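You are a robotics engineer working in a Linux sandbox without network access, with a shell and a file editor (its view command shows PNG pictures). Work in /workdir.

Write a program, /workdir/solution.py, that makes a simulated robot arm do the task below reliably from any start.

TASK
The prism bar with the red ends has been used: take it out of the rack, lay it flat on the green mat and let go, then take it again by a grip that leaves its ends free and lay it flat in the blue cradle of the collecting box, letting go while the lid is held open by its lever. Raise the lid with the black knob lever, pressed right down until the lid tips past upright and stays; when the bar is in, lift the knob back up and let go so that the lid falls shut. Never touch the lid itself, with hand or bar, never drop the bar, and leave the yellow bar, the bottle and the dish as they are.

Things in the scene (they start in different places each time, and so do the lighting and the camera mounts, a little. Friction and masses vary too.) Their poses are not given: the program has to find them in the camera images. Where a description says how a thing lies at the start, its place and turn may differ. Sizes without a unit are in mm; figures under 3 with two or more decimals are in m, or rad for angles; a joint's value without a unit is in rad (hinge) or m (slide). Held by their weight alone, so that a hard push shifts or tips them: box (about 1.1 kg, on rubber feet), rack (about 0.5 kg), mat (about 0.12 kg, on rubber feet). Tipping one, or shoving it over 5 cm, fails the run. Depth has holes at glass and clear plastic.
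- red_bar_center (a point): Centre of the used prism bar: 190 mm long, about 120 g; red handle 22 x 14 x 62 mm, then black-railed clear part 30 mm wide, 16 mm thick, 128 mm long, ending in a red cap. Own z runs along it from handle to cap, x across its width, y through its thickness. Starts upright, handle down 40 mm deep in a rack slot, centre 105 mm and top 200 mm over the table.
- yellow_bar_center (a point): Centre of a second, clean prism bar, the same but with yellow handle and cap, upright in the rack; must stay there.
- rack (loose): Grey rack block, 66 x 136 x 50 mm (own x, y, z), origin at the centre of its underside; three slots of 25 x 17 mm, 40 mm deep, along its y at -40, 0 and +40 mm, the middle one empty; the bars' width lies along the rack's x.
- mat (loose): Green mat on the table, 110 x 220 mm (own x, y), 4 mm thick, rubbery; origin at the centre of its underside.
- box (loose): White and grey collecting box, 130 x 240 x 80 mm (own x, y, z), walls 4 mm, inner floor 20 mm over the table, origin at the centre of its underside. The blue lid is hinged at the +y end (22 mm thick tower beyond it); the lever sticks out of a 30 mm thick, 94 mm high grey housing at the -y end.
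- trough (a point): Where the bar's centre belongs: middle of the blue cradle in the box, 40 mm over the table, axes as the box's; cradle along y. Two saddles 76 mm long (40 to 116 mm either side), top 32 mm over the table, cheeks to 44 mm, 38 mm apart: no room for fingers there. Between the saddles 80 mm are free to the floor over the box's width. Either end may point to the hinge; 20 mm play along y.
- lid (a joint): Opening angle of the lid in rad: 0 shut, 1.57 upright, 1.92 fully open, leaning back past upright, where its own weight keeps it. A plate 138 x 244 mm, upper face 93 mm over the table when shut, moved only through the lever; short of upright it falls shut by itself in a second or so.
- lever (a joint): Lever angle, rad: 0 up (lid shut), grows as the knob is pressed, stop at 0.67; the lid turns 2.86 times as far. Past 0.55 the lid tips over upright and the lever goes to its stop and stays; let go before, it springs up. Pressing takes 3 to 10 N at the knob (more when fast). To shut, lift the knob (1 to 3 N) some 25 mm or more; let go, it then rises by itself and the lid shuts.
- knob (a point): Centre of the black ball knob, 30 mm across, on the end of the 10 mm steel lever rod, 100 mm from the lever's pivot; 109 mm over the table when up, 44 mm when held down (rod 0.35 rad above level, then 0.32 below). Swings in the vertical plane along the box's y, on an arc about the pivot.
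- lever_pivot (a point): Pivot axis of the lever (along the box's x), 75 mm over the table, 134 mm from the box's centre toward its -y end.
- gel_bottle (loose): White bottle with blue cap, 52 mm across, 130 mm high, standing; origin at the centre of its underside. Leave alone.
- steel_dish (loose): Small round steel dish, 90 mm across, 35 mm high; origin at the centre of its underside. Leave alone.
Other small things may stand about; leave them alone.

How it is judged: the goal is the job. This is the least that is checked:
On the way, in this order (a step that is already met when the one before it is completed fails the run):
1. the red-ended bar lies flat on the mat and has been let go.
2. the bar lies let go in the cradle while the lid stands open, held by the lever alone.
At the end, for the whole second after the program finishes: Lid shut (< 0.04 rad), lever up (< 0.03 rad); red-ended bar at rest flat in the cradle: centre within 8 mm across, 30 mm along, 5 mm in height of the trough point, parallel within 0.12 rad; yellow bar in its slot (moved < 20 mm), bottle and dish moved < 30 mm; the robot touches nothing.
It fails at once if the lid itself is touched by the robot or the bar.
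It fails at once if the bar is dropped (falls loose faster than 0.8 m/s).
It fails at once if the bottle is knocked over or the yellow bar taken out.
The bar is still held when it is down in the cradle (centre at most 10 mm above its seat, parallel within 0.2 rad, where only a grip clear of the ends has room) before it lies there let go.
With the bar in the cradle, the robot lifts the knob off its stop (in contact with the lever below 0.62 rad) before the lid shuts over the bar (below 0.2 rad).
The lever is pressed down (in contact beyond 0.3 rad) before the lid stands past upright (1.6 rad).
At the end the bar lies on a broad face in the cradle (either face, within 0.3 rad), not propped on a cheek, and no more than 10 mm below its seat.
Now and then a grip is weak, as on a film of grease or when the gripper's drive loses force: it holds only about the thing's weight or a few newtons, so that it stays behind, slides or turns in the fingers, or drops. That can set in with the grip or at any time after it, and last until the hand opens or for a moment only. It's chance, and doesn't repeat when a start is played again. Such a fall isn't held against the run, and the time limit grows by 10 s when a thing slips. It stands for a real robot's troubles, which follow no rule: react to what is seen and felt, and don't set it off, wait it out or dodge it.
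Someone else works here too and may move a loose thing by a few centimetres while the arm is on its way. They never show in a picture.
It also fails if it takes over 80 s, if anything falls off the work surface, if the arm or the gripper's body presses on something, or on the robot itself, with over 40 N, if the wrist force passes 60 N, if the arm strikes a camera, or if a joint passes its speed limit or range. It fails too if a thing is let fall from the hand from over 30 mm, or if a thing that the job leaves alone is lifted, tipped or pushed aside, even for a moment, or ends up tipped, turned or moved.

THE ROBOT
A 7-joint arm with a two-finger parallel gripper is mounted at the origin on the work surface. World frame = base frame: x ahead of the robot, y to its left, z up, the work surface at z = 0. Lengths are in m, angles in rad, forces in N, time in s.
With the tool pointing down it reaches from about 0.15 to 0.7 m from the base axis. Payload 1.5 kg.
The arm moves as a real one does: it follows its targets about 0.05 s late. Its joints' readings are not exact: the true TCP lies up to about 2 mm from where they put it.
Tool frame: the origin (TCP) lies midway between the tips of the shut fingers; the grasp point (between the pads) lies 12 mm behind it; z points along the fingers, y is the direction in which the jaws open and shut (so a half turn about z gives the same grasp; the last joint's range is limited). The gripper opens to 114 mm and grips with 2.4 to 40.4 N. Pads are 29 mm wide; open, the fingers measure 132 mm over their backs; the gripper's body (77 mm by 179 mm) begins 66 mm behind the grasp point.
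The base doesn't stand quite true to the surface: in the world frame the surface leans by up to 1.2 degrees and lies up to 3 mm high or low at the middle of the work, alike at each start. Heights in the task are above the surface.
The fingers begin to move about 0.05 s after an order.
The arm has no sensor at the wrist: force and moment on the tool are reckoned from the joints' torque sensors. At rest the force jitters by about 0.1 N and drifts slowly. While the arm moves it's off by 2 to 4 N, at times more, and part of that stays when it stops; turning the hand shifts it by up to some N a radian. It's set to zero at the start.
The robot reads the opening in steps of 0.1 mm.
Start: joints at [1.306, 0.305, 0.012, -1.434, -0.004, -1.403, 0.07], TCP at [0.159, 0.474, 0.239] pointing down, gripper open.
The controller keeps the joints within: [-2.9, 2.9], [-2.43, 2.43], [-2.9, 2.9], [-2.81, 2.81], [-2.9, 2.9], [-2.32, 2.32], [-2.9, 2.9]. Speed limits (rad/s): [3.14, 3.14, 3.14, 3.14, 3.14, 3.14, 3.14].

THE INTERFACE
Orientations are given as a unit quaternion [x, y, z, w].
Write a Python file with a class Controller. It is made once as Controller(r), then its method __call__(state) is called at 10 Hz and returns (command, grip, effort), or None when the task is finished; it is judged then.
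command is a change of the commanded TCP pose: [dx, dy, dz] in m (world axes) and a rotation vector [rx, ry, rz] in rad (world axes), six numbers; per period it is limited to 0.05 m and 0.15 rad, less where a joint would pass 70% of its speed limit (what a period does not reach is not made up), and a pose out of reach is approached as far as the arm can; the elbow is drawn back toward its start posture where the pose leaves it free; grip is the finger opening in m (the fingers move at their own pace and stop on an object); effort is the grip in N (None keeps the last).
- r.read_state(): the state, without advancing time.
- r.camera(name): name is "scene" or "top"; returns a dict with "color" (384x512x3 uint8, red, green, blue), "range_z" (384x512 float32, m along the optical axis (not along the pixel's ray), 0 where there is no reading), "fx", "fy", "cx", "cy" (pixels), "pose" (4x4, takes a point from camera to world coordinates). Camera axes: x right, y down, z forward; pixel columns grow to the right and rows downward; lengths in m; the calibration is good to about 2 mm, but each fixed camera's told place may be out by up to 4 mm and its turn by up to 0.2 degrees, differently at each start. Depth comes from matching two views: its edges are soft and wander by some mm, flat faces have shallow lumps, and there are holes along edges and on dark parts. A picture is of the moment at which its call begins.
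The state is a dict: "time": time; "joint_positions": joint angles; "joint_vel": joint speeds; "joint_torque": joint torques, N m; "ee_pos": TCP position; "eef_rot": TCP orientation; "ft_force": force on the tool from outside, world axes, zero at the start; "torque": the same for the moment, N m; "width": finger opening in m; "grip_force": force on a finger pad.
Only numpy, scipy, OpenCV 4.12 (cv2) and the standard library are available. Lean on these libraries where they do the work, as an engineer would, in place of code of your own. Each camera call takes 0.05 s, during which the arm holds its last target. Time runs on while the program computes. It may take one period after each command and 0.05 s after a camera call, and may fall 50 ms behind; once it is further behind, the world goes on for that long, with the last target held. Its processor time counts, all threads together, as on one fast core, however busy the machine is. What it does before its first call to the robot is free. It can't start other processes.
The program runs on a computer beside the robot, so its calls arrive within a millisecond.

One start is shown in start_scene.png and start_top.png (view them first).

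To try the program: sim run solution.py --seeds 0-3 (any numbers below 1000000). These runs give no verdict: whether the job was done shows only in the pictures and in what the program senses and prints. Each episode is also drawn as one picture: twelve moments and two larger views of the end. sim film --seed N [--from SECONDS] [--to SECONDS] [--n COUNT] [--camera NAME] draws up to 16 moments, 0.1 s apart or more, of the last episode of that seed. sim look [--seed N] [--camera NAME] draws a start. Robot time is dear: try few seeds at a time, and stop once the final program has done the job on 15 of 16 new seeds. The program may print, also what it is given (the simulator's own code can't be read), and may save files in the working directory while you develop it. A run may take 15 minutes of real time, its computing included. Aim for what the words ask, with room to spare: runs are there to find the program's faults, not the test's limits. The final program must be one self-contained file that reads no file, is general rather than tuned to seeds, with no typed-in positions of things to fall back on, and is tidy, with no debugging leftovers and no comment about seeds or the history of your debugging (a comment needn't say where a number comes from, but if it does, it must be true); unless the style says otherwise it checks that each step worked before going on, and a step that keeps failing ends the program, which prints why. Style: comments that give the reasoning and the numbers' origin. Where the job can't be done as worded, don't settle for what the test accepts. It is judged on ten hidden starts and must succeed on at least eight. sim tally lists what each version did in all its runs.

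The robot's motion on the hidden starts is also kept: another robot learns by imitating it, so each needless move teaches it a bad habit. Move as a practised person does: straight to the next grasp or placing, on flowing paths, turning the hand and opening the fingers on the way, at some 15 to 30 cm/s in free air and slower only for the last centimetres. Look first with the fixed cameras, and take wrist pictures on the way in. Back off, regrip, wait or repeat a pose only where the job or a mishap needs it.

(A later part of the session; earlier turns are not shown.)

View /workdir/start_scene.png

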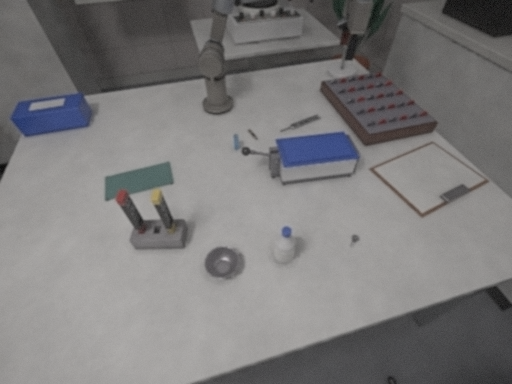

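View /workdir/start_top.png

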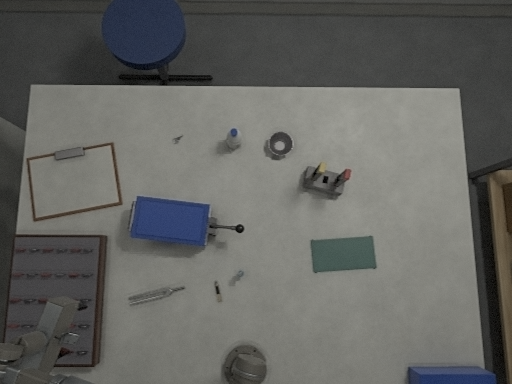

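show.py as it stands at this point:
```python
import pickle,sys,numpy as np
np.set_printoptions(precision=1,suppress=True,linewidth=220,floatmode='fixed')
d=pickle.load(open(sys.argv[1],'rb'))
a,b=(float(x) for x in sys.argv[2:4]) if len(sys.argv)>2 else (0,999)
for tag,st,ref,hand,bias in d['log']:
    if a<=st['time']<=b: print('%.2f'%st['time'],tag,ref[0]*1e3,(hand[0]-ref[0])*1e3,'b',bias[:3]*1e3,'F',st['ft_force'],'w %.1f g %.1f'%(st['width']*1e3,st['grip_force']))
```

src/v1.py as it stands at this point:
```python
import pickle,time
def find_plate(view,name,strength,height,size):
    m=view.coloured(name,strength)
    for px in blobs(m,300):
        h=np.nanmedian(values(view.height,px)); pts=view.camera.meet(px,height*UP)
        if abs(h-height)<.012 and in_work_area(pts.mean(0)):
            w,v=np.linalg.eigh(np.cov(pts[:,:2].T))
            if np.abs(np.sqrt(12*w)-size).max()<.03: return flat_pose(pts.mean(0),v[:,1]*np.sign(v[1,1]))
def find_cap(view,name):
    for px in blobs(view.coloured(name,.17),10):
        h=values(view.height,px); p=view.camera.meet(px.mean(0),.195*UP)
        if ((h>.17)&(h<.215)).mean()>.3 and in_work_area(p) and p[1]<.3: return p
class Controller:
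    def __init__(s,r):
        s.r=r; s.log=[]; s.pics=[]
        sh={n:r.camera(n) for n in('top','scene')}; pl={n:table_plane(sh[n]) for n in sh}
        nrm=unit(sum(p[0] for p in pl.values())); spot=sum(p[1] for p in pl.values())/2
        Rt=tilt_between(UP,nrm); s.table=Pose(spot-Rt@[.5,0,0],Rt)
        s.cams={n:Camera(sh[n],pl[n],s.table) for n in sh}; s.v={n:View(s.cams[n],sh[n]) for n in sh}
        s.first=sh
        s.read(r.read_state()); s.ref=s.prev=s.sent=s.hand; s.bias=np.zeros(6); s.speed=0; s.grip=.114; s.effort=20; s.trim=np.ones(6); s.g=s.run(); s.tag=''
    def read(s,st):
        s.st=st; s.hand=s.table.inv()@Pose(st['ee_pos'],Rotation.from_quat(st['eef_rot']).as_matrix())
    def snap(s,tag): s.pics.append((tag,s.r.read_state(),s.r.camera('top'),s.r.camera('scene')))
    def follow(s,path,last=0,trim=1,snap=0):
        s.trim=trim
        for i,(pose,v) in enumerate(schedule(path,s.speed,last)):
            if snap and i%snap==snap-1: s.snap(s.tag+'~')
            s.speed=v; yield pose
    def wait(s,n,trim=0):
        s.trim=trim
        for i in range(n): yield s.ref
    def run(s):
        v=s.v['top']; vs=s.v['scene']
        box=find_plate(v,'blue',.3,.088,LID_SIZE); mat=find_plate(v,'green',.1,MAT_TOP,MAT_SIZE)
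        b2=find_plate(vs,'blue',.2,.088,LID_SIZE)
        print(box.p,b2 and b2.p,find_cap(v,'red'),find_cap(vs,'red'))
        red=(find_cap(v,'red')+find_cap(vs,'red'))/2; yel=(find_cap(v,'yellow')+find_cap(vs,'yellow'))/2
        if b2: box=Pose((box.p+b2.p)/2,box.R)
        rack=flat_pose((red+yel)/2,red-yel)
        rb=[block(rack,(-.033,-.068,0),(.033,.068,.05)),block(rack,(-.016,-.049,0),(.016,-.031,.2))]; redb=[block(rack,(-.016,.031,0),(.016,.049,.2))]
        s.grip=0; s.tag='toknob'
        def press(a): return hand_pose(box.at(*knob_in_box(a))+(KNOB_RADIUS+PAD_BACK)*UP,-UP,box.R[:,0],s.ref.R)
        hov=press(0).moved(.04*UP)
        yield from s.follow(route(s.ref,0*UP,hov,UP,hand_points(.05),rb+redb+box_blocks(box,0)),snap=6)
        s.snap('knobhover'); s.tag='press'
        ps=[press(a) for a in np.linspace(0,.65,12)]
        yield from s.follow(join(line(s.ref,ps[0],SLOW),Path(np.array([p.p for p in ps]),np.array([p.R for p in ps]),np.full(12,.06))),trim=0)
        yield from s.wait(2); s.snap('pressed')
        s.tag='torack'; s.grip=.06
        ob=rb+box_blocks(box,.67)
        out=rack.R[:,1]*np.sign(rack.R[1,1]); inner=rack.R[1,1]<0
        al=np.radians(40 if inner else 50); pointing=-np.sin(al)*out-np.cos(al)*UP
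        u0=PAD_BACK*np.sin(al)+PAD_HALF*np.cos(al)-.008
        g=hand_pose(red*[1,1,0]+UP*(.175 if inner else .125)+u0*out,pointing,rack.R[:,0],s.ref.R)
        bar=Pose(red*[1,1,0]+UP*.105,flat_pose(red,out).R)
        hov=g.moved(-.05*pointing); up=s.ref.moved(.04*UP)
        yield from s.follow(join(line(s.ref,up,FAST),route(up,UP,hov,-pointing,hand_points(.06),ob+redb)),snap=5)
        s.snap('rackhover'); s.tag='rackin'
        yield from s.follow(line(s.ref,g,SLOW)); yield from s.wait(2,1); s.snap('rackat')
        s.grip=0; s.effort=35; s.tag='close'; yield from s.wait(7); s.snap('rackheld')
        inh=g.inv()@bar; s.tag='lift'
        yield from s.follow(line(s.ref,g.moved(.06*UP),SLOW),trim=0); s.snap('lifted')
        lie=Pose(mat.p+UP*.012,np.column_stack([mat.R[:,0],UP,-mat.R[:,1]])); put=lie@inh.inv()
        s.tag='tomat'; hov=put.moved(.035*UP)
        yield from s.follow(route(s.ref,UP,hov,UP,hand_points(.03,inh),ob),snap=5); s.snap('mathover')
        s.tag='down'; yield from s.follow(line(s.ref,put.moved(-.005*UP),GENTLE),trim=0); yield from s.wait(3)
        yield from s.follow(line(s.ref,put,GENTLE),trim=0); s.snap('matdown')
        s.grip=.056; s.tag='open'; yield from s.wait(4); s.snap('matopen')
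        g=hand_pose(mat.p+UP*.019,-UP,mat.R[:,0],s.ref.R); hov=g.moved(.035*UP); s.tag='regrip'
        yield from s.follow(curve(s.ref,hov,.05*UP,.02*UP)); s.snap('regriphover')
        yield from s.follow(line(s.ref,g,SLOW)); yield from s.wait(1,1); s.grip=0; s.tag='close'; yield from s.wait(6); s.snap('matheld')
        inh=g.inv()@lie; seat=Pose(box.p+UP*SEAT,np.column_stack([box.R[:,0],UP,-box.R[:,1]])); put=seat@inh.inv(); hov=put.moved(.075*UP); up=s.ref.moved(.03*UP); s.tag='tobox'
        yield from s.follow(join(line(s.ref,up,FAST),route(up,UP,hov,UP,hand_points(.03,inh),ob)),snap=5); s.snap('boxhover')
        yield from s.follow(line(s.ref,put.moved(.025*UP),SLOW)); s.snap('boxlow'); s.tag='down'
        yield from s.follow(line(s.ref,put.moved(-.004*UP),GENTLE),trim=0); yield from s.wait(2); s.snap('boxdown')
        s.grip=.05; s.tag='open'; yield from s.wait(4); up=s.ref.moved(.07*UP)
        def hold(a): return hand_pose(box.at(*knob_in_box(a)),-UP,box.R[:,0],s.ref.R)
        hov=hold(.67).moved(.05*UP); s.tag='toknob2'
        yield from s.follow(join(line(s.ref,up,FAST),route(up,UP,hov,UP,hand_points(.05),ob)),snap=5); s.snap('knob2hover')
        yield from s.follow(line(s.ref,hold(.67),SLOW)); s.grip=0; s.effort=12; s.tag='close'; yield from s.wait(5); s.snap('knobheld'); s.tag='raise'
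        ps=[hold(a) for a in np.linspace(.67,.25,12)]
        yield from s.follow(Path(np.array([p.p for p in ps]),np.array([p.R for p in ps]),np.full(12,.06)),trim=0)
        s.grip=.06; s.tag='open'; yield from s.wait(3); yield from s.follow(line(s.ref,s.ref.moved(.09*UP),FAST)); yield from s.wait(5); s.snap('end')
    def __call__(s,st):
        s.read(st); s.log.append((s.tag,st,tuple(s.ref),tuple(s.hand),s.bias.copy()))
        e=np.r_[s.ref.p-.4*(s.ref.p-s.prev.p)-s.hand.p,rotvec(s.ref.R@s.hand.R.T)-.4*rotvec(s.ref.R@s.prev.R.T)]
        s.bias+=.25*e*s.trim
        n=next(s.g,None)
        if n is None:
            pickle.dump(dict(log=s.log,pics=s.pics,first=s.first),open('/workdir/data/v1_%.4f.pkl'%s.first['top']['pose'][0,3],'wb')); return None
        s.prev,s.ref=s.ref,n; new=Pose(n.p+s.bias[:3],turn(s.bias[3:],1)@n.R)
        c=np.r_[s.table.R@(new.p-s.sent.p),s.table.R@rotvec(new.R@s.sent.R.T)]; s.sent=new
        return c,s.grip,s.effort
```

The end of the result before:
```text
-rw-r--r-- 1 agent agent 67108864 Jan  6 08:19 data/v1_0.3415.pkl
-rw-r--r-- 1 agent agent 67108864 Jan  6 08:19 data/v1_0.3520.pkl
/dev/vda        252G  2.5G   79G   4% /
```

```bash
cd /workdir; rm data/v1_*; python3 - <<'E'
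s=open('src/v1.py').read()
s=s.replace("pickle.dump(dict(log=s.log,pics=s.pics,first=s.first),open('/workdir/data/v1_%.4f.pkl'%s.first['top']['pose'][0,3],'wb')); return None",
"""nm='/workdir/data/v1_%.4f'%s.first['top']['pose'][0,3]; print(nm)
            pickle.dump(dict(log=s.log,first=s.first,n=len(s.pics)),open(nm+'.pkl','wb'))
            for i,p in enumerate(s.pics): pickle.dump(p,open(nm+'_%03d.pic'%i,'wb'))
            return None""")
open('src/v1.py','w').write(s)
E
cat src/a_geom.py src/b_see.py src/v1.py > v1.py; sim run v1.py --seeds 0,2,6 || sim run v1.py --seeds 0-2
```

```text
seed 0: ran (31.27 s, 0.07 s of it while the program computed)
  peaks (forces smoothed over 0.04 s; joint_speed as a share of its limit): {'wrist_N': 12.43, 'joint_speed': 0.58}
  printed:
    [0.59453635 0.10688843 0.        ] [0.59995378 0.10132796 0.        ] [ 0.6362411  -0.23079801  0.195     ] [ 0.63980366 -0.23349501  0.195     ]
    /workdir/data/v1_0.3247
seed 2: ran (30.8 s)
  peaks (forces smoothed over 0.04 s; joint_speed as a share of its limit): {'wrist_N': 23.87, 'joint_speed': 0.49}; upsets: ['mat was moved 19 mm at 3.8 s']
  printed:
    [0.55486123 0.19740802 0.        ] [0.55761524 0.195444   0.        ] [ 0.66580677 -0.22098039  0.195     ] [ 0.66628266 -0.22034006  0.195     ]
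    /workdir/data/v1_0.3230
seed 6: ran (30.6 s)
  peaks (forces smoothed over 0.04 s; joint_speed as a share of its limit): {'wrist_N': 13.69, 'joint_speed': 0.57}
  printed:
    [0.51631296 0.24765547 0.        ] [0.52543539 0.24246993 0.        ] [ 0.61473627 -0.19715445  0.195     ] [ 0.62144876 -0.1998072   0.195     ]
    /workdir/data/v1_0.3224
seed 0 drawn, picture: /workdir/pics/film_32_0.png
seed 2 drawn, picture: /workdir/pics/film_32_2.png
seed 6 drawn, picture: /workdir/pics/film_32_6.png
3 run
```

```bash
cd /workdir; python3 show.py data/v1_0.3230.pkl | awk '$2!~/^to(knob|rack|mat|box)/'; cat > ld2.py <<'E'
import pickle,glob,cv2,numpy as np
def ep(nm):
    d=pickle.load(open('data/'+nm+'.pkl','rb')); d['pics']=[pickle.load(open(f,'rb')) for f in sorted(glob.glob('data/'+nm+'_*.pic'))]; return d
E
python3 -c "
from ld2 import *
d=ep('v1_0.3230')
P={p[0]:p for p in d['pics']}
for out,ks in (('a',['knobhover','rackhover','rackheld','lifted','mathover','regriphover']),('b',['tobox~','boxhover','boxlow','knob2hover'])):
  rows=[np.hstack([P[k][2]['color'][90:270,150:410,::-1],P[k][3]['color'][100:280,110:400,::-1]]) for k in ks]
  f=2.8 if out=='b' else 2
  cv2.imwrite(out+'.png',cv2.resize(np.vstack(rows),None,fx=f,fy=f,interpolation=cv2.INTER_CUBIC))
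"
```

View /workdir/a.png

View /workdir/b.png

```text
0.10  [161.7 478.5 237.4] [0.0 0.0 0.0] b [0.0 0.0 0.0] F [ 0.0 -1.0 -1.0] w 114.2 g 0.0
3.30 press [515.0 -27.8 160.8] [ 3.3 -2.3  2.3] b [-0.1 -3.8 -3.3] F [ 0.7 -1.2  1.2] w 0.4 g 0.0
3.40 press [515.0 -27.8 152.5] [ 2.4 -2.8  4.5] b [-0.1 -3.8 -3.3] F [1.7 0.3 0.2] w 0.4 g 0.0
3.50 press [515.0 -27.8 143.7] [ 1.5 -3.8  3.9] b [-0.1 -3.8 -3.3] F [ 0.8 -2.4  0.5] w 0.4 g 0.0
3.60 press [515.0 -27.8 134.8] [ 1.1 -4.6  3.4] b [-0.1 -3.8 -3.3] F [ 1.3 -1.2  1.0] w 0.4 g 0.0
3.70 press [515.0 -27.8 126.0] [ 1.0 -5.0  3.2] b [-0.1 -3.8 -3.3] F [ 0.4 -0.1  0.7] w 0.4 g 0.0
3.80 press [514.7 -29.6 118.6] [ 1.1 -4.1  4.1] b [-0.1 -3.8 -3.3] F [-0.4  0.7 10.0] w 0.4 g 3.9
3.90 press [514.4 -31.1 112.9] [ 1.0 -5.2  4.1] b [-0.1 -3.8 -3.3] F [-0.3 -0.6  7.9] w 0.4 g 3.5
4.00 press [514.2 -32.3 107.1] [ 0.8 -6.3  4.3] b [-0.1 -3.8 -3.3] F [ 0.3 -0.9  7.5] w 0.4 g 3.6
4.10 press [514.0 -33.1 101.3] [ 0.6 -7.4  4.3] b [-0.1 -3.8 -3.3] F [ 0.3 -1.1  6.7] w 0.4 g 3.3
4.20 press [514.0 -33.6  95.4] [ 0.4 -8.6  4.1] b [-0.1 -3.8 -3.3] F [-2.1  0.6  7.3] w 0.4 g 3.0
4.30 press [513.9 -33.7  89.5] [ 0.2 -9.7  4.0] b [-0.1 -3.8 -3.3] F [ 0.3 -1.7  5.8] w 0.4 g 2.8
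4.40 press [514.0 -33.5  83.6] [  0.0 -10.8   3.8] b [-0.1 -3.8 -3.3] F [ 1.9 -0.6  6.2] w 0.4 g 2.4
4.50 press [514.1 -33.0  77.7] [ -0.1 -11.8   3.5] b [-0.1 -3.8 -3.3] F [-2.2 -1.3  4.7] w 0.4 g 2.2
4.60 press [514.2 -32.1  71.9] [ -0.4 -12.8   2.9] b [-0.1 -3.8 -3.3] F [ 0.1 -4.1  3.0] w 0.4 g 1.6
4.70 press [514.4 -30.9  66.1] [ -0.0 -11.7   2.3] b [-0.1 -3.8 -3.3] F [ 1.4 -4.5  2.1] w 0.4 g 1.2
4.80 press [514.6 -30.1  63.3] [ 1.2 -1.6 -0.8] b [-0.1 -3.8 -3.3] F [ 0.8  1.8 -0.8] w 0.4 g 0.2
4.90 press [514.7 -29.3  60.4] [ 1.3  1.5 -0.9] b [-0.1 -3.8 -3.3] F [ 0.6 -1.1 -0.4] w 0.4 g 0.0
5.00 press [514.7 -29.3  60.4] [ 1.1 -0.8 -1.7] b [-0.1 -3.8 -3.3] F [ 0.4  0.7 -0.6] w 0.4 g 0.2
5.10 press [514.7 -29.3  60.4] [ 1.1 -1.0 -1.9] b [-0.1 -3.8 -3.3] F [1.1 1.2 1.3] w 0.4 g 1.2
7.50 rackin [ 672.6 -184.6  146.9] [ 1.8 -1.7  2.4] b [-0.8 -1.0 -3.3] F [-0.2  0.1 -0.3] w 60.0 g 0.0
7.60 rackin [ 671.6 -190.5  141.9] [3.3 4.5 2.5] b [-1.2 -0.2 -3.7] F [1.6 0.8 0.0] w 60.0 g 0.0
7.70 rackin [ 670.3 -197.2  136.2] [1.8 3.7 2.3] b [-1.9 -0.8 -3.8] F [ 1.8 -0.2 -0.9] w 60.0 g 0.0
7.80 rackin [ 669.1 -203.9  130.5] [0.3 1.6 1.9] b [-2.3 -1.0 -3.8] F [ 0.6  0.4 -0.9] w 60.0 g 0.0
7.90 rackin [ 667.9 -210.5  124.8] [-0.4  0.6  1.7] b [-2.2 -0.8 -3.7] F [-0.1 -1.1 -0.6] w 60.0 g 0.0
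8.00 rackin [ 666.8 -216.4  119.8] [-0.6  0.1  1.2] b [-2.0 -0.2 -3.6] F [ 1.3 -0.4 -0.2] w 60.0 g 0.0
8.10 rackin [ 666.3 -219.4  117.3] [-1.3 -2.0 -0.1] b [-1.7  0.3 -3.4] F [ 0.3 -0.7  0.4] w 60.0 g 0.0
8.20 rackin [ 666.3 -219.4  117.3] [-2.1 -4.7 -0.5] b [-1.4  1.1 -3.1] F [ 0.1 -0.3 -0.6] w 60.0 g 0.0
8.30 rackin [ 666.3 -219.4  117.3] [-1.3 -2.5 -0.9] b [-0.8  2.3 -3.0] F [-0.0  0.9 -1.4] w 60.0 g 0.0
8.50 close [ 666.3 -219.4  117.3] [ 0.1  0.7 -0.6] b [-0.5  2.9 -2.8] F [ 1.7 -1.7 -0.4] w 57.5 g 0.0
8.60 close [ 666.3 -219.4  117.3] [ 0.2  0.9 -0.9] b [-0.5  2.9 -2.8] F [ 1.2 -1.3 -0.9] w 47.7 g 0.0
8.70 close [ 666.3 -219.4  117.3] [ 0.6  1.9 -1.4] b [-0.5  2.9 -2.8] F [ 0.2 -0.6 -0.8] w 36.6 g 0.0
8.80 close [ 666.3 -219.4  117.3] [ 0.5  2.0 -1.5] b [-0.5  2.9 -2.8] F [ 2.2 -2.6 -0.4] w 29.6 g 35.0
8.90 close [ 666.3 -219.4  117.3] [ 0.5  2.2 -1.5] b [-0.5  2.9 -2.8] F [ 2.0 -1.1  0.2] w 29.6 g 35.0
9.00 close [ 666.3 -219.4  117.3] [ 0.4  2.1 -1.5] b [-0.5  2.9 -2.8] F [ 1.8 -0.7  0.5] w 29.6 g 35.0
9.10 close [ 666.3 -219.4  117.3] [ 0.4  1.9 -1.5] b [-0.5  2.9 -2.8] F [1.3 0.1 1.2] w 29.6 g 35.0
9.30 lift [ 666.3 -219.4  121.6] [-0.2  2.2 -5.4] b [-0.5  2.9 -2.8] F [ 0.4 -0.6 -2.1] w 29.6 g 35.0
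9.40 lift [ 666.3 -219.4  129.4] [-0.8  2.1 -7.3] b [-0.5  2.9 -2.8] F [ 0.3 -0.4 -2.8] w 29.6 g 35.0
9.50 lift [ 666.3 -219.4  138.3] [-0.1  1.7 -6.0] b [-0.5  2.9 -2.8] F [ 0.5 -0.7 -2.0] w 29.6 g 35.0
9.60 lift [ 666.3 -219.4  147.3] [ 0.3  1.5 -4.7] b [-0.5  2.9 -2.8] F [ 0.6  0.2 -2.2] w 29.6 g 35.0
9.70 lift [ 666.3 -219.4  156.3] [ 0.3  1.3 -4.2] b [-0.5  2.9 -2.8] F [ 0.0 -0.0 -1.4] w 29.6 g 35.0
9.80 lift [ 666.3 -219.4  165.2] [ 0.4  1.4 -4.2] b [-0.5  2.9 -2.8] F [-0.7 -0.4 -2.2] w 29.6 g 35.0
9.90 lift [ 666.3 -219.4  172.9] [ 0.5  1.4 -3.4] b [-0.5  2.9 -2.8] F [ 0.7 -1.1 -3.4] w 29.6 g 35.0
10.00 lift [ 666.3 -219.4  177.3] [ 0.7  1.3 -1.4] b [-0.5  2.9 -2.8] F [ 0.4 -0.5 -0.8] w 29.6 g 35.0
12.70 down [ 485.7 -206.9   47.1] [-0.1  4.1 -1.4] b [-2.4  3.9 -5.0] F [-0.0 -1.7 -0.4] w 29.6 g 35.0
12.80 down [ 485.7 -206.9   45.8] [-0.9  2.5 -1.6] b [-2.4  3.9 -5.0] F [-0.2 -0.9 -1.6] w 29.6 g 35.0
12.90 down [ 485.7 -206.9   44.5] [-1.2  2.4 -1.8] b [-2.4  3.9 -5.0] F [ 0.3 -0.9 -1.3] w 29.6 g 35.0
13.00 down [ 485.7 -206.9   42.0] [-1.2  2.3 -1.2] b [-2.4  3.9 -5.0] F [ 0.7 -0.8 -1.2] w 29.6 g 35.0
13.10 down [ 485.7 -206.9   39.5] [-1.3  2.3 -1.4] b [-2.4  3.9 -5.0] F [ 1.0 -1.5 -0.6] w 29.6 g 35.0
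13.20 down [ 485.7 -206.9   37.0] [-1.3  2.4 -1.4] b [-2.4  3.9 -5.0] F [-0.9 -0.7 -1.5] w 29.6 g 35.0
13.30 down [ 485.7 -206.9   34.5] [-1.3  2.4 -1.4] b [-2.4  3.9 -5.0] F [ 0.7 -0.4 -0.6] w 29.6 g 35.0
13.40 down [ 485.7 -206.9   32.1] [-1.3  2.4 -1.4] b [-2.4  3.9 -5.0] F [-0.1 -1.9 -0.8] w 29.6 g 35.0
13.50 down [ 485.7 -206.9   29.6] [-1.3  2.4 -1.4] b [-2.4  3.9 -5.0] F [-0.2 -0.4 -0.4] w 29.6 g 35.0
13.60 down [ 485.7 -206.9   27.1] [-1.3  2.4 -1.4] b [-2.4  3.9 -5.0] F [ 1.3 -0.0 -1.5] w 29.6 g 35.0
13.70 down [ 485.7 -206.9   24.6] [-1.3  2.5 -1.4] b [-2.4  3.9 -5.0] F [ 1.3 -1.1 -1.6] w 29.6 g 35.0
13.80 down [ 485.7 -206.9   22.1] [-1.3  2.5 -1.4] b [-2.4  3.9 -5.0] F [ 1.6 -0.8 -1.7] w 29.6 g 35.0
13.90 down [ 485.7 -206.9   19.6] [-1.3  2.5 -1.3] b [-2.4  3.9 -5.0] F [ 1.1 -0.5 -0.4] w 29.6 g 35.0
14.00 down [ 485.7 -206.9   17.1] [-1.3  2.7  0.3] b [-2.4  3.9 -5.0] F [-0.8 -1.4  4.6] w 29.6 g 35.0
14.10 down [ 485.7 -206.9   14.6] [-1.3  2.7  2.8] b [-2.4  3.9 -5.0] F [ 0.6 -1.6  8.5] w 29.6 g 35.0
14.20 down [ 485.7 -206.9   12.1] [-1.3  2.7  5.3] b [-2.4  3.9 -5.0] F [ 0.8 -3.7 14.4] w 29.6 g 35.1
14.30 down [ 485.7 -206.9   10.8] [-1.3  2.7  6.6] b [-2.4  3.9 -5.0] F [ 0.1 -3.7 17.5] w 29.6 g 35.1
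14.40 down [ 485.7 -206.9    9.6] [-1.3  2.7  7.8] b [-2.4  3.9 -5.0] F [-0.3 -4.2 20.4] w 29.6 g 35.1
14.50 down [ 485.7 -206.9    8.3] [-1.3  2.7  9.1] b [-2.4  3.9 -5.0] F [-0.7 -5.1 22.7] w 29.6 g 35.1
14.60 down [ 485.7 -206.9    8.3] [-1.3  2.7  9.1] b [-2.4  3.9 -5.0] F [-0.9 -4.2 23.4] w 29.6 g 35.1
14.70 down [ 485.7 -206.9    8.3] [-1.3  2.7  9.1] b [-2.4  3.9 -5.0] F [-0.9 -4.2 22.9] w 29.6 g 35.1
14.80 down [ 485.7 -206.9    8.3] [-1.3  2.7  9.1] b [-2.4  3.9 -5.0] F [-1.3 -3.9 22.5] w 29.6 g 35.1
14.90 down [ 485.7 -206.9   10.8] [-1.3  2.7  6.6] b [-2.4  3.9 -5.0] F [-1.4 -3.8 22.3] w 29.6 g 35.1
15.00 down [ 485.7 -206.9   13.3] [-1.3  2.7  4.1] b [-2.4  3.9 -5.0] F [-0.8 -2.9 19.2] w 29.6 g 35.1
15.20 open [ 485.7 -206.9   13.3] [-1.0  1.2  0.5] b [-2.4  3.9 -5.0] F [ 0.4 -3.9  9.7] w 32.0 g 6.0
15.30 open [ 485.7 -206.9   13.3] [-4.8  1.6  0.7] b [-2.4  3.9 -5.0] F [-2.6 -0.0  6.9] w 41.8 g 3.7
15.40 open [ 485.7 -206.9   13.3] [-6.7  1.7  0.5] b [-2.4  3.9 -5.0] F [-2.8 -1.5  9.6] w 52.4 g 4.3
15.50 open [ 485.7 -206.9   13.3] [-6.5  1.9  0.4] b [-2.4  3.9 -5.0] F [-3.2 -0.1  9.4] w 55.5 g 3.9
15.70 regrip [ 485.7 -206.9   17.1] [-6.6  1.9 -3.3] b [-2.4  3.9 -5.0] F [-2.9 -0.9  7.8] w 55.9 g 3.4
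15.80 regrip [ 485.7 -206.5   27.2] [ -2.8  -0.7 -12.0] b [-0.7  3.5 -4.6] F [ 2.2 -1.9 -4.4] w 56.0 g 0.0
15.90 regrip [ 485.7 -205.4   38.6] [ -1.6  -0.9 -11.0] b [-0.0  3.6 -2.6] F [-0.5 -0.7 -1.1] w 56.0 g 0.0
16.00 regrip [ 485.8 -203.6   47.8] [-0.8 -1.6 -7.8] b [ 0.4  3.7 -1.0] F [-0.6 -2.7 -0.1] w 56.0 g 0.0
16.10 regrip [ 485.9 -201.3   53.1] [ 0.4 -0.8 -3.7] b [0.5 3.9 0.1] F [ 0.7 -0.8 -0.9] w 56.0 g 0.0
16.20 regrip [ 486.0 -199.0   54.9] [ 1.3  1.1 -0.7] b [0.4 3.9 0.5] F [ 1.0 -3.2 -0.8] w 56.0 g 0.0
16.30 regrip [ 486.1 -197.0   53.7] [4.6 8.4 1.4] b [0.1 3.4 0.4] F [ 2.7  2.1 -0.4] w 56.0 g 0.0
16.40 regrip [ 486.1 -195.5   50.3] [2.1 9.6 2.1] b [-1.1  1.1  0.2] F [ 1.7 -0.3  0.1] w 56.0 g 0.0
16.50 regrip [ 486.2 -194.7   45.3] [0.4 7.9 2.2] b [-1.6 -1.5  0.0] F [ 1.8  1.2 -0.8] w 56.0 g 0.0
16.60 regrip [ 486.2 -194.6   42.0] [0.3 5.5 2.2] b [-1.7 -3.5 -0.0] F [-0.9  1.3  0.0] w 56.0 g 0.0
16.80 regrip [ 486.2 -194.6   38.1] [ 0.3 -4.1  5.4] b [-1.8 -4.9 -0.3] F [ 0.3 -0.2 -0.6] w 56.0 g 0.0
16.90 regrip [ 486.2 -194.6   29.2] [ 0.0 -4.2  7.4] b [-1.8 -3.9 -1.2] F [ 0.4 -1.0  1.7] w 56.0 g 0.0
17.00 regrip [ 486.2 -194.6   19.8] [-0.7 -4.3  5.9] b [-1.9 -2.8 -2.2] F [ 0.4 -0.2 -1.3] w 56.0 g 0.0
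17.10 regrip [ 486.2 -194.6   10.9] [-1.6 -3.9  4.4] b [-1.7 -1.8 -2.7] F [0.4 0.7 0.2] w 56.0 g 0.0
17.20 regrip [ 486.2 -194.6    7.0] [-1.5 -3.0  1.1] b [-1.3 -0.8 -2.9] F [ 0.2 -0.1 -0.7] w 56.0 g 0.0
17.30 regrip [ 486.2 -194.6    7.0] [-0.7 -2.0 -0.7] b [-0.9 -0.0 -2.8] F [ 0.9 -0.8 -0.2] w 56.0 g 0.0
17.40 close [ 486.2 -194.6    7.0] [-0.5 -1.4 -0.8] b [-0.7  0.5 -2.6] F [ 0.1 -0.5 -0.3] w 53.5 g 0.0
17.50 close [ 486.2 -194.6    7.0] [-0.5 -1.1 -0.8] b [-0.7  0.5 -2.6] F [ 1.0 -0.9 -1.2] w 43.8 g 0.0
17.60 close [ 486.2 -194.6    7.0] [-0.4 -1.0 -0.8] b [-0.7  0.5 -2.6] F [ 1.0 -0.9 -0.6] w 32.6 g 0.0
17.70 close [ 486.2 -194.6    7.0] [-0.5 -1.0 -0.9] b [-0.7  0.5 -2.6] F [ 1.2 -1.0 -1.1] w 29.8 g 35.0
17.80 close [ 486.2 -194.6    7.0] [-0.5 -1.0 -0.8] b [-0.7  0.5 -2.6] F [ 0.9 -1.1 -0.9] w 29.8 g 35.0
17.90 close [ 486.2 -194.6    7.0] [-0.5 -1.0 -0.8] b [-0.7  0.5 -2.6] F [ 0.7 -1.3 -0.9] w 29.8 g 35.0
21.70 down [556.2 196.4  58.8] [-1.0  2.4 -0.0] b [-1.6  2.1 -3.0] F [ 0.8 -0.9 -0.0] w 29.8 g 35.0
21.80 down [556.2 196.4  57.6] [-0.5  2.5  0.4] b [-1.6  2.1 -3.0] F [ 1.3 -0.7 -0.9] w 29.8 g 35.0
21.90 down [556.2 196.4  55.3] [-0.5  1.6  0.9] b [-1.6  2.1 -3.0] F [ 0.9 -1.7 -0.8] w 29.8 g 35.0
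22.00 down [556.2 196.4  52.8] [-0.5  1.1  0.8] b [-1.6  2.1 -3.0] F [ 1.3 -1.8 -1.5] w 29.8 g 35.0
22.10 down [556.2 196.4  50.4] [-0.5  0.8  0.7] b [-1.6  2.1 -3.0] F [ 0.8 -0.1 -0.3] w 29.8 g 35.0
22.20 down [556.2 196.4  47.9] [-0.4  0.7  0.7] b [-1.6  2.1 -3.0] F [ 0.1  1.4 -0.3] w 29.8 g 35.0
22.30 down [556.2 196.4  45.5] [-0.4  0.6  0.7] b [-1.6  2.1 -3.0] F [ 0.3 -0.6 -0.9] w 29.8 g 35.0
22.40 down [556.2 196.4  43.1] [-0.4  0.6  0.7] b [-1.6  2.1 -3.0] F [ 1.1 -2.3 -0.9] w 29.8 g 35.0
22.50 down [556.2 196.4  40.6] [-0.4  0.6  0.7] b [-1.6  2.1 -3.0] F [-0.2 -1.4 -1.5] w 29.8 g 35.0
22.60 down [556.2 196.4  38.2] [-0.4  0.6  0.7] b [-1.6  2.1 -3.0] F [-0.3 -2.5 -2.2] w 29.8 g 35.0
22.70 down [556.2 196.4  35.7] [-0.4  0.7  0.7] b [-1.6  2.1 -3.0] F [ 1.2 -0.3  0.6] w 29.8 g 35.0
22.80 down [556.2 196.4  33.4] [-0.5  0.7  0.6] b [-1.6  2.1 -3.0] F [ 0.6 -0.1 -0.3] w 29.8 g 35.0
22.90 down [556.2 196.4  32.2] [-0.5  0.6  1.2] b [-1.6  2.1 -3.0] F [0.4 0.8 4.5] w 29.8 g 35.0
23.00 down [556.2 196.4  31.0] [-0.4  0.6  2.3] b [-1.6  2.1 -3.0] F [-0.4  0.6  8.1] w 29.8 g 35.0
23.10 down [556.2 196.4  31.0] [-0.4  0.6  2.3] b [-1.6  2.1 -3.0] F [-0.8  0.6  9.1] w 29.8 g 35.0
23.20 down [556.2 196.4  31.0] [-0.4  0.6  2.3] b [-1.6  2.1 -3.0] F [-0.8  0.4  9.0] w 29.8 g 35.0
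23.40 open [556.2 196.4  31.0] [0.2 1.1 0.9] b [-1.6  2.1 -3.0] F [-0.5 -1.0  0.7] w 32.2 g 0.0
23.50 open [556.2 196.4  31.0] [-0.3  0.6 -0.5] b [-1.6  2.1 -3.0] F [-0.5 -1.8  1.3] w 42.0 g 0.0
23.60 open [556.2 196.4  31.0] [-0.8  0.2 -0.9] b [-1.6  2.1 -3.0] F [ 0.1 -0.4  0.8] w 49.0 g 0.0
23.70 open [556.2 196.4  31.0] [-0.9  0.3 -0.9] b [-1.6  2.1 -3.0] F [ 0.1 -0.3  0.8] w 49.9 g 0.0
26.60 close [514.8 -28.7  31.5] [-1.1 -0.4 -1.0] b [-1.4  0.3 -3.0] F [-0.7 -2.9 -0.3] w 47.5 g 0.0
26.70 close [514.8 -28.7  31.5] [-0.7 -0.8 -1.0] b [-1.4  0.3 -3.0] F [-0.7 -2.7  0.5] w 37.7 g 0.0
26.80 close [514.8 -28.7  31.5] [-1.8 -0.7 -1.1] b [-1.4  0.3 -3.0] F [-0.2  0.3  0.4] w 29.2 g 12.0
26.90 close [514.8 -28.7  31.5] [-1.8 -0.7 -1.1] b [-1.4  0.3 -3.0] F [-0.6 -0.1  1.8] w 29.2 g 12.0
27.00 close [514.8 -28.7  31.5] [-1.8 -0.7 -1.1] b [-1.4  0.3 -3.0] F [-1.3  0.3  2.2] w 29.2 g 12.0
27.20 raise [514.7 -29.6  34.5] [-1.6  0.2 -4.0] b [-1.4  0.3 -3.0] F [-0.6  0.8 -0.6] w 29.2 g 12.0
27.30 raise [514.4 -31.0  39.8] [-1.4  1.2 -7.3] b [-1.4  0.3 -3.0] F [ 0.9  1.8 -4.1] w 29.2 g 12.0
27.40 raise [514.2 -32.3  45.9] [-1.9  1.6 -7.2] b [-1.4  0.3 -3.0] F [ 2.2  0.6 -3.7] w 29.2 g 12.0
27.50 raise [514.0 -33.1  52.0] [-1.6  1.3 -5.9] b [-1.4  0.3 -3.0] F [ 1.5  3.3 -3.8] w 29.2 g 12.0
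27.60 raise [513.9 -33.6  58.2] [-1.1  0.5 -4.8] b [-1.4  0.3 -3.0] F [-0.2  1.3 -5.1] w 29.2 g 12.0
27.70 raise [513.9 -33.7  64.4] [-0.9 -0.6 -4.1] b [-1.4  0.3 -3.0] F [ 0.2  2.1 -5.7] w 29.2 g 12.0
27.80 raise [514.0 -33.5  69.9] [-1.1 -1.7 -3.2] b [-1.4  0.3 -3.0] F [0.7 1.7 1.8] w 29.2 g 12.0
27.90 raise [514.0 -33.2  73.0] [-1.0 -1.6 -0.1] b [-1.4  0.3 -3.0] F [-0.8  1.2  0.5] w 29.2 g 12.0
28.00 open [514.0 -33.2  73.0] [-0.2 -2.2  1.5] b [-1.4  0.3 -3.0] F [ 0.9  0.3 -1.3] w 31.6 g 0.2
28.10 open [514.0 -33.2  73.0] [ 2.1 -3.8  1.6] b [-1.4  0.3 -3.0] F [ 1.1 -0.3 -0.7] w 41.4 g 0.0
28.20 open [514.0 -33.2  73.0] [ 0.4 -3.7  1.6] b [-1.4  0.3 -3.0] F [ 0.3 -0.6  1.0] w 52.5 g 0.0
28.30 open [514.0 -33.2  78.5] [-1.1 -2.7 -3.1] b [-1.4  0.3 -3.0] F [ 0.5 -0.9 -1.6] w 59.1 g 0.0
28.40 open [514.0 -33.2  87.9] [-1.6 -2.4 -5.7] b [-1.1  1.0 -2.8] F [ 0.1 -0.8 -0.6] w 59.9 g 0.0
28.50 open [514.0 -33.2 106.1] [-0.3 -1.1 -9.8] b [-0.7  1.6 -2.3] F [ 0.1 -1.8 -1.3] w 60.0 g 0.0
28.60 open [514.0 -33.2 129.8] [  0.7   0.1 -11.5] b [-0.6  1.9 -1.7] F [-0.7 -0.0 -0.8] w 60.0 g 0.0
28.70 open [514.0 -33.2 148.1] [ 1.5  0.2 -7.0] b [-0.8  1.8 -1.2] F [ 1.3 -1.1  0.0] w 60.0 g 0.0
28.80 open [514.0 -33.2 157.5] [ 1.5  0.1 -2.0] b [-1.2  1.8 -1.2] F [ 1.4 -1.5  1.7] w 60.0 g 0.0
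28.90 open [514.0 -33.2 163.0] [ 0.4  0.3 -1.1] b [-1.6  1.8 -1.7] F [-0.3  0.2 -0.4] w 60.0 g 0.0
29.00 open [514.0 -33.2 163.0] [-0.6  0.3  0.9] b [-1.7  1.7 -1.9] F [ 0.3 -0.4 -0.8] w 60.0 g 0.0
29.10 open [514.0 -33.2 163.0] [-0.6  0.3  0.8] b [-1.7  1.7 -1.9] F [ 0.9 -1.6 -0.9] w 60.0 g 0.0
29.20 open [514.0 -33.2 163.0] [-0.4  0.2  0.8] b [-1.7  1.7 -1.9] F [ 0.6 -2.2 -0.5] w 60.0 g 0.0
29.30 open [514.0 -33.2 163.0] [-0.3  0.2  0.8] b [-1.7  1.7 -1.9] F [-0.1 -1.9 -1.0] w 60.0 g 0.0
29.40 open [514.0 -33.2 163.0] [-0.3  0.2  0.8] b [-1.7  1.7 -1.9] F [-0.5 -1.2 -0.6] w 60.0 g 0.0
```

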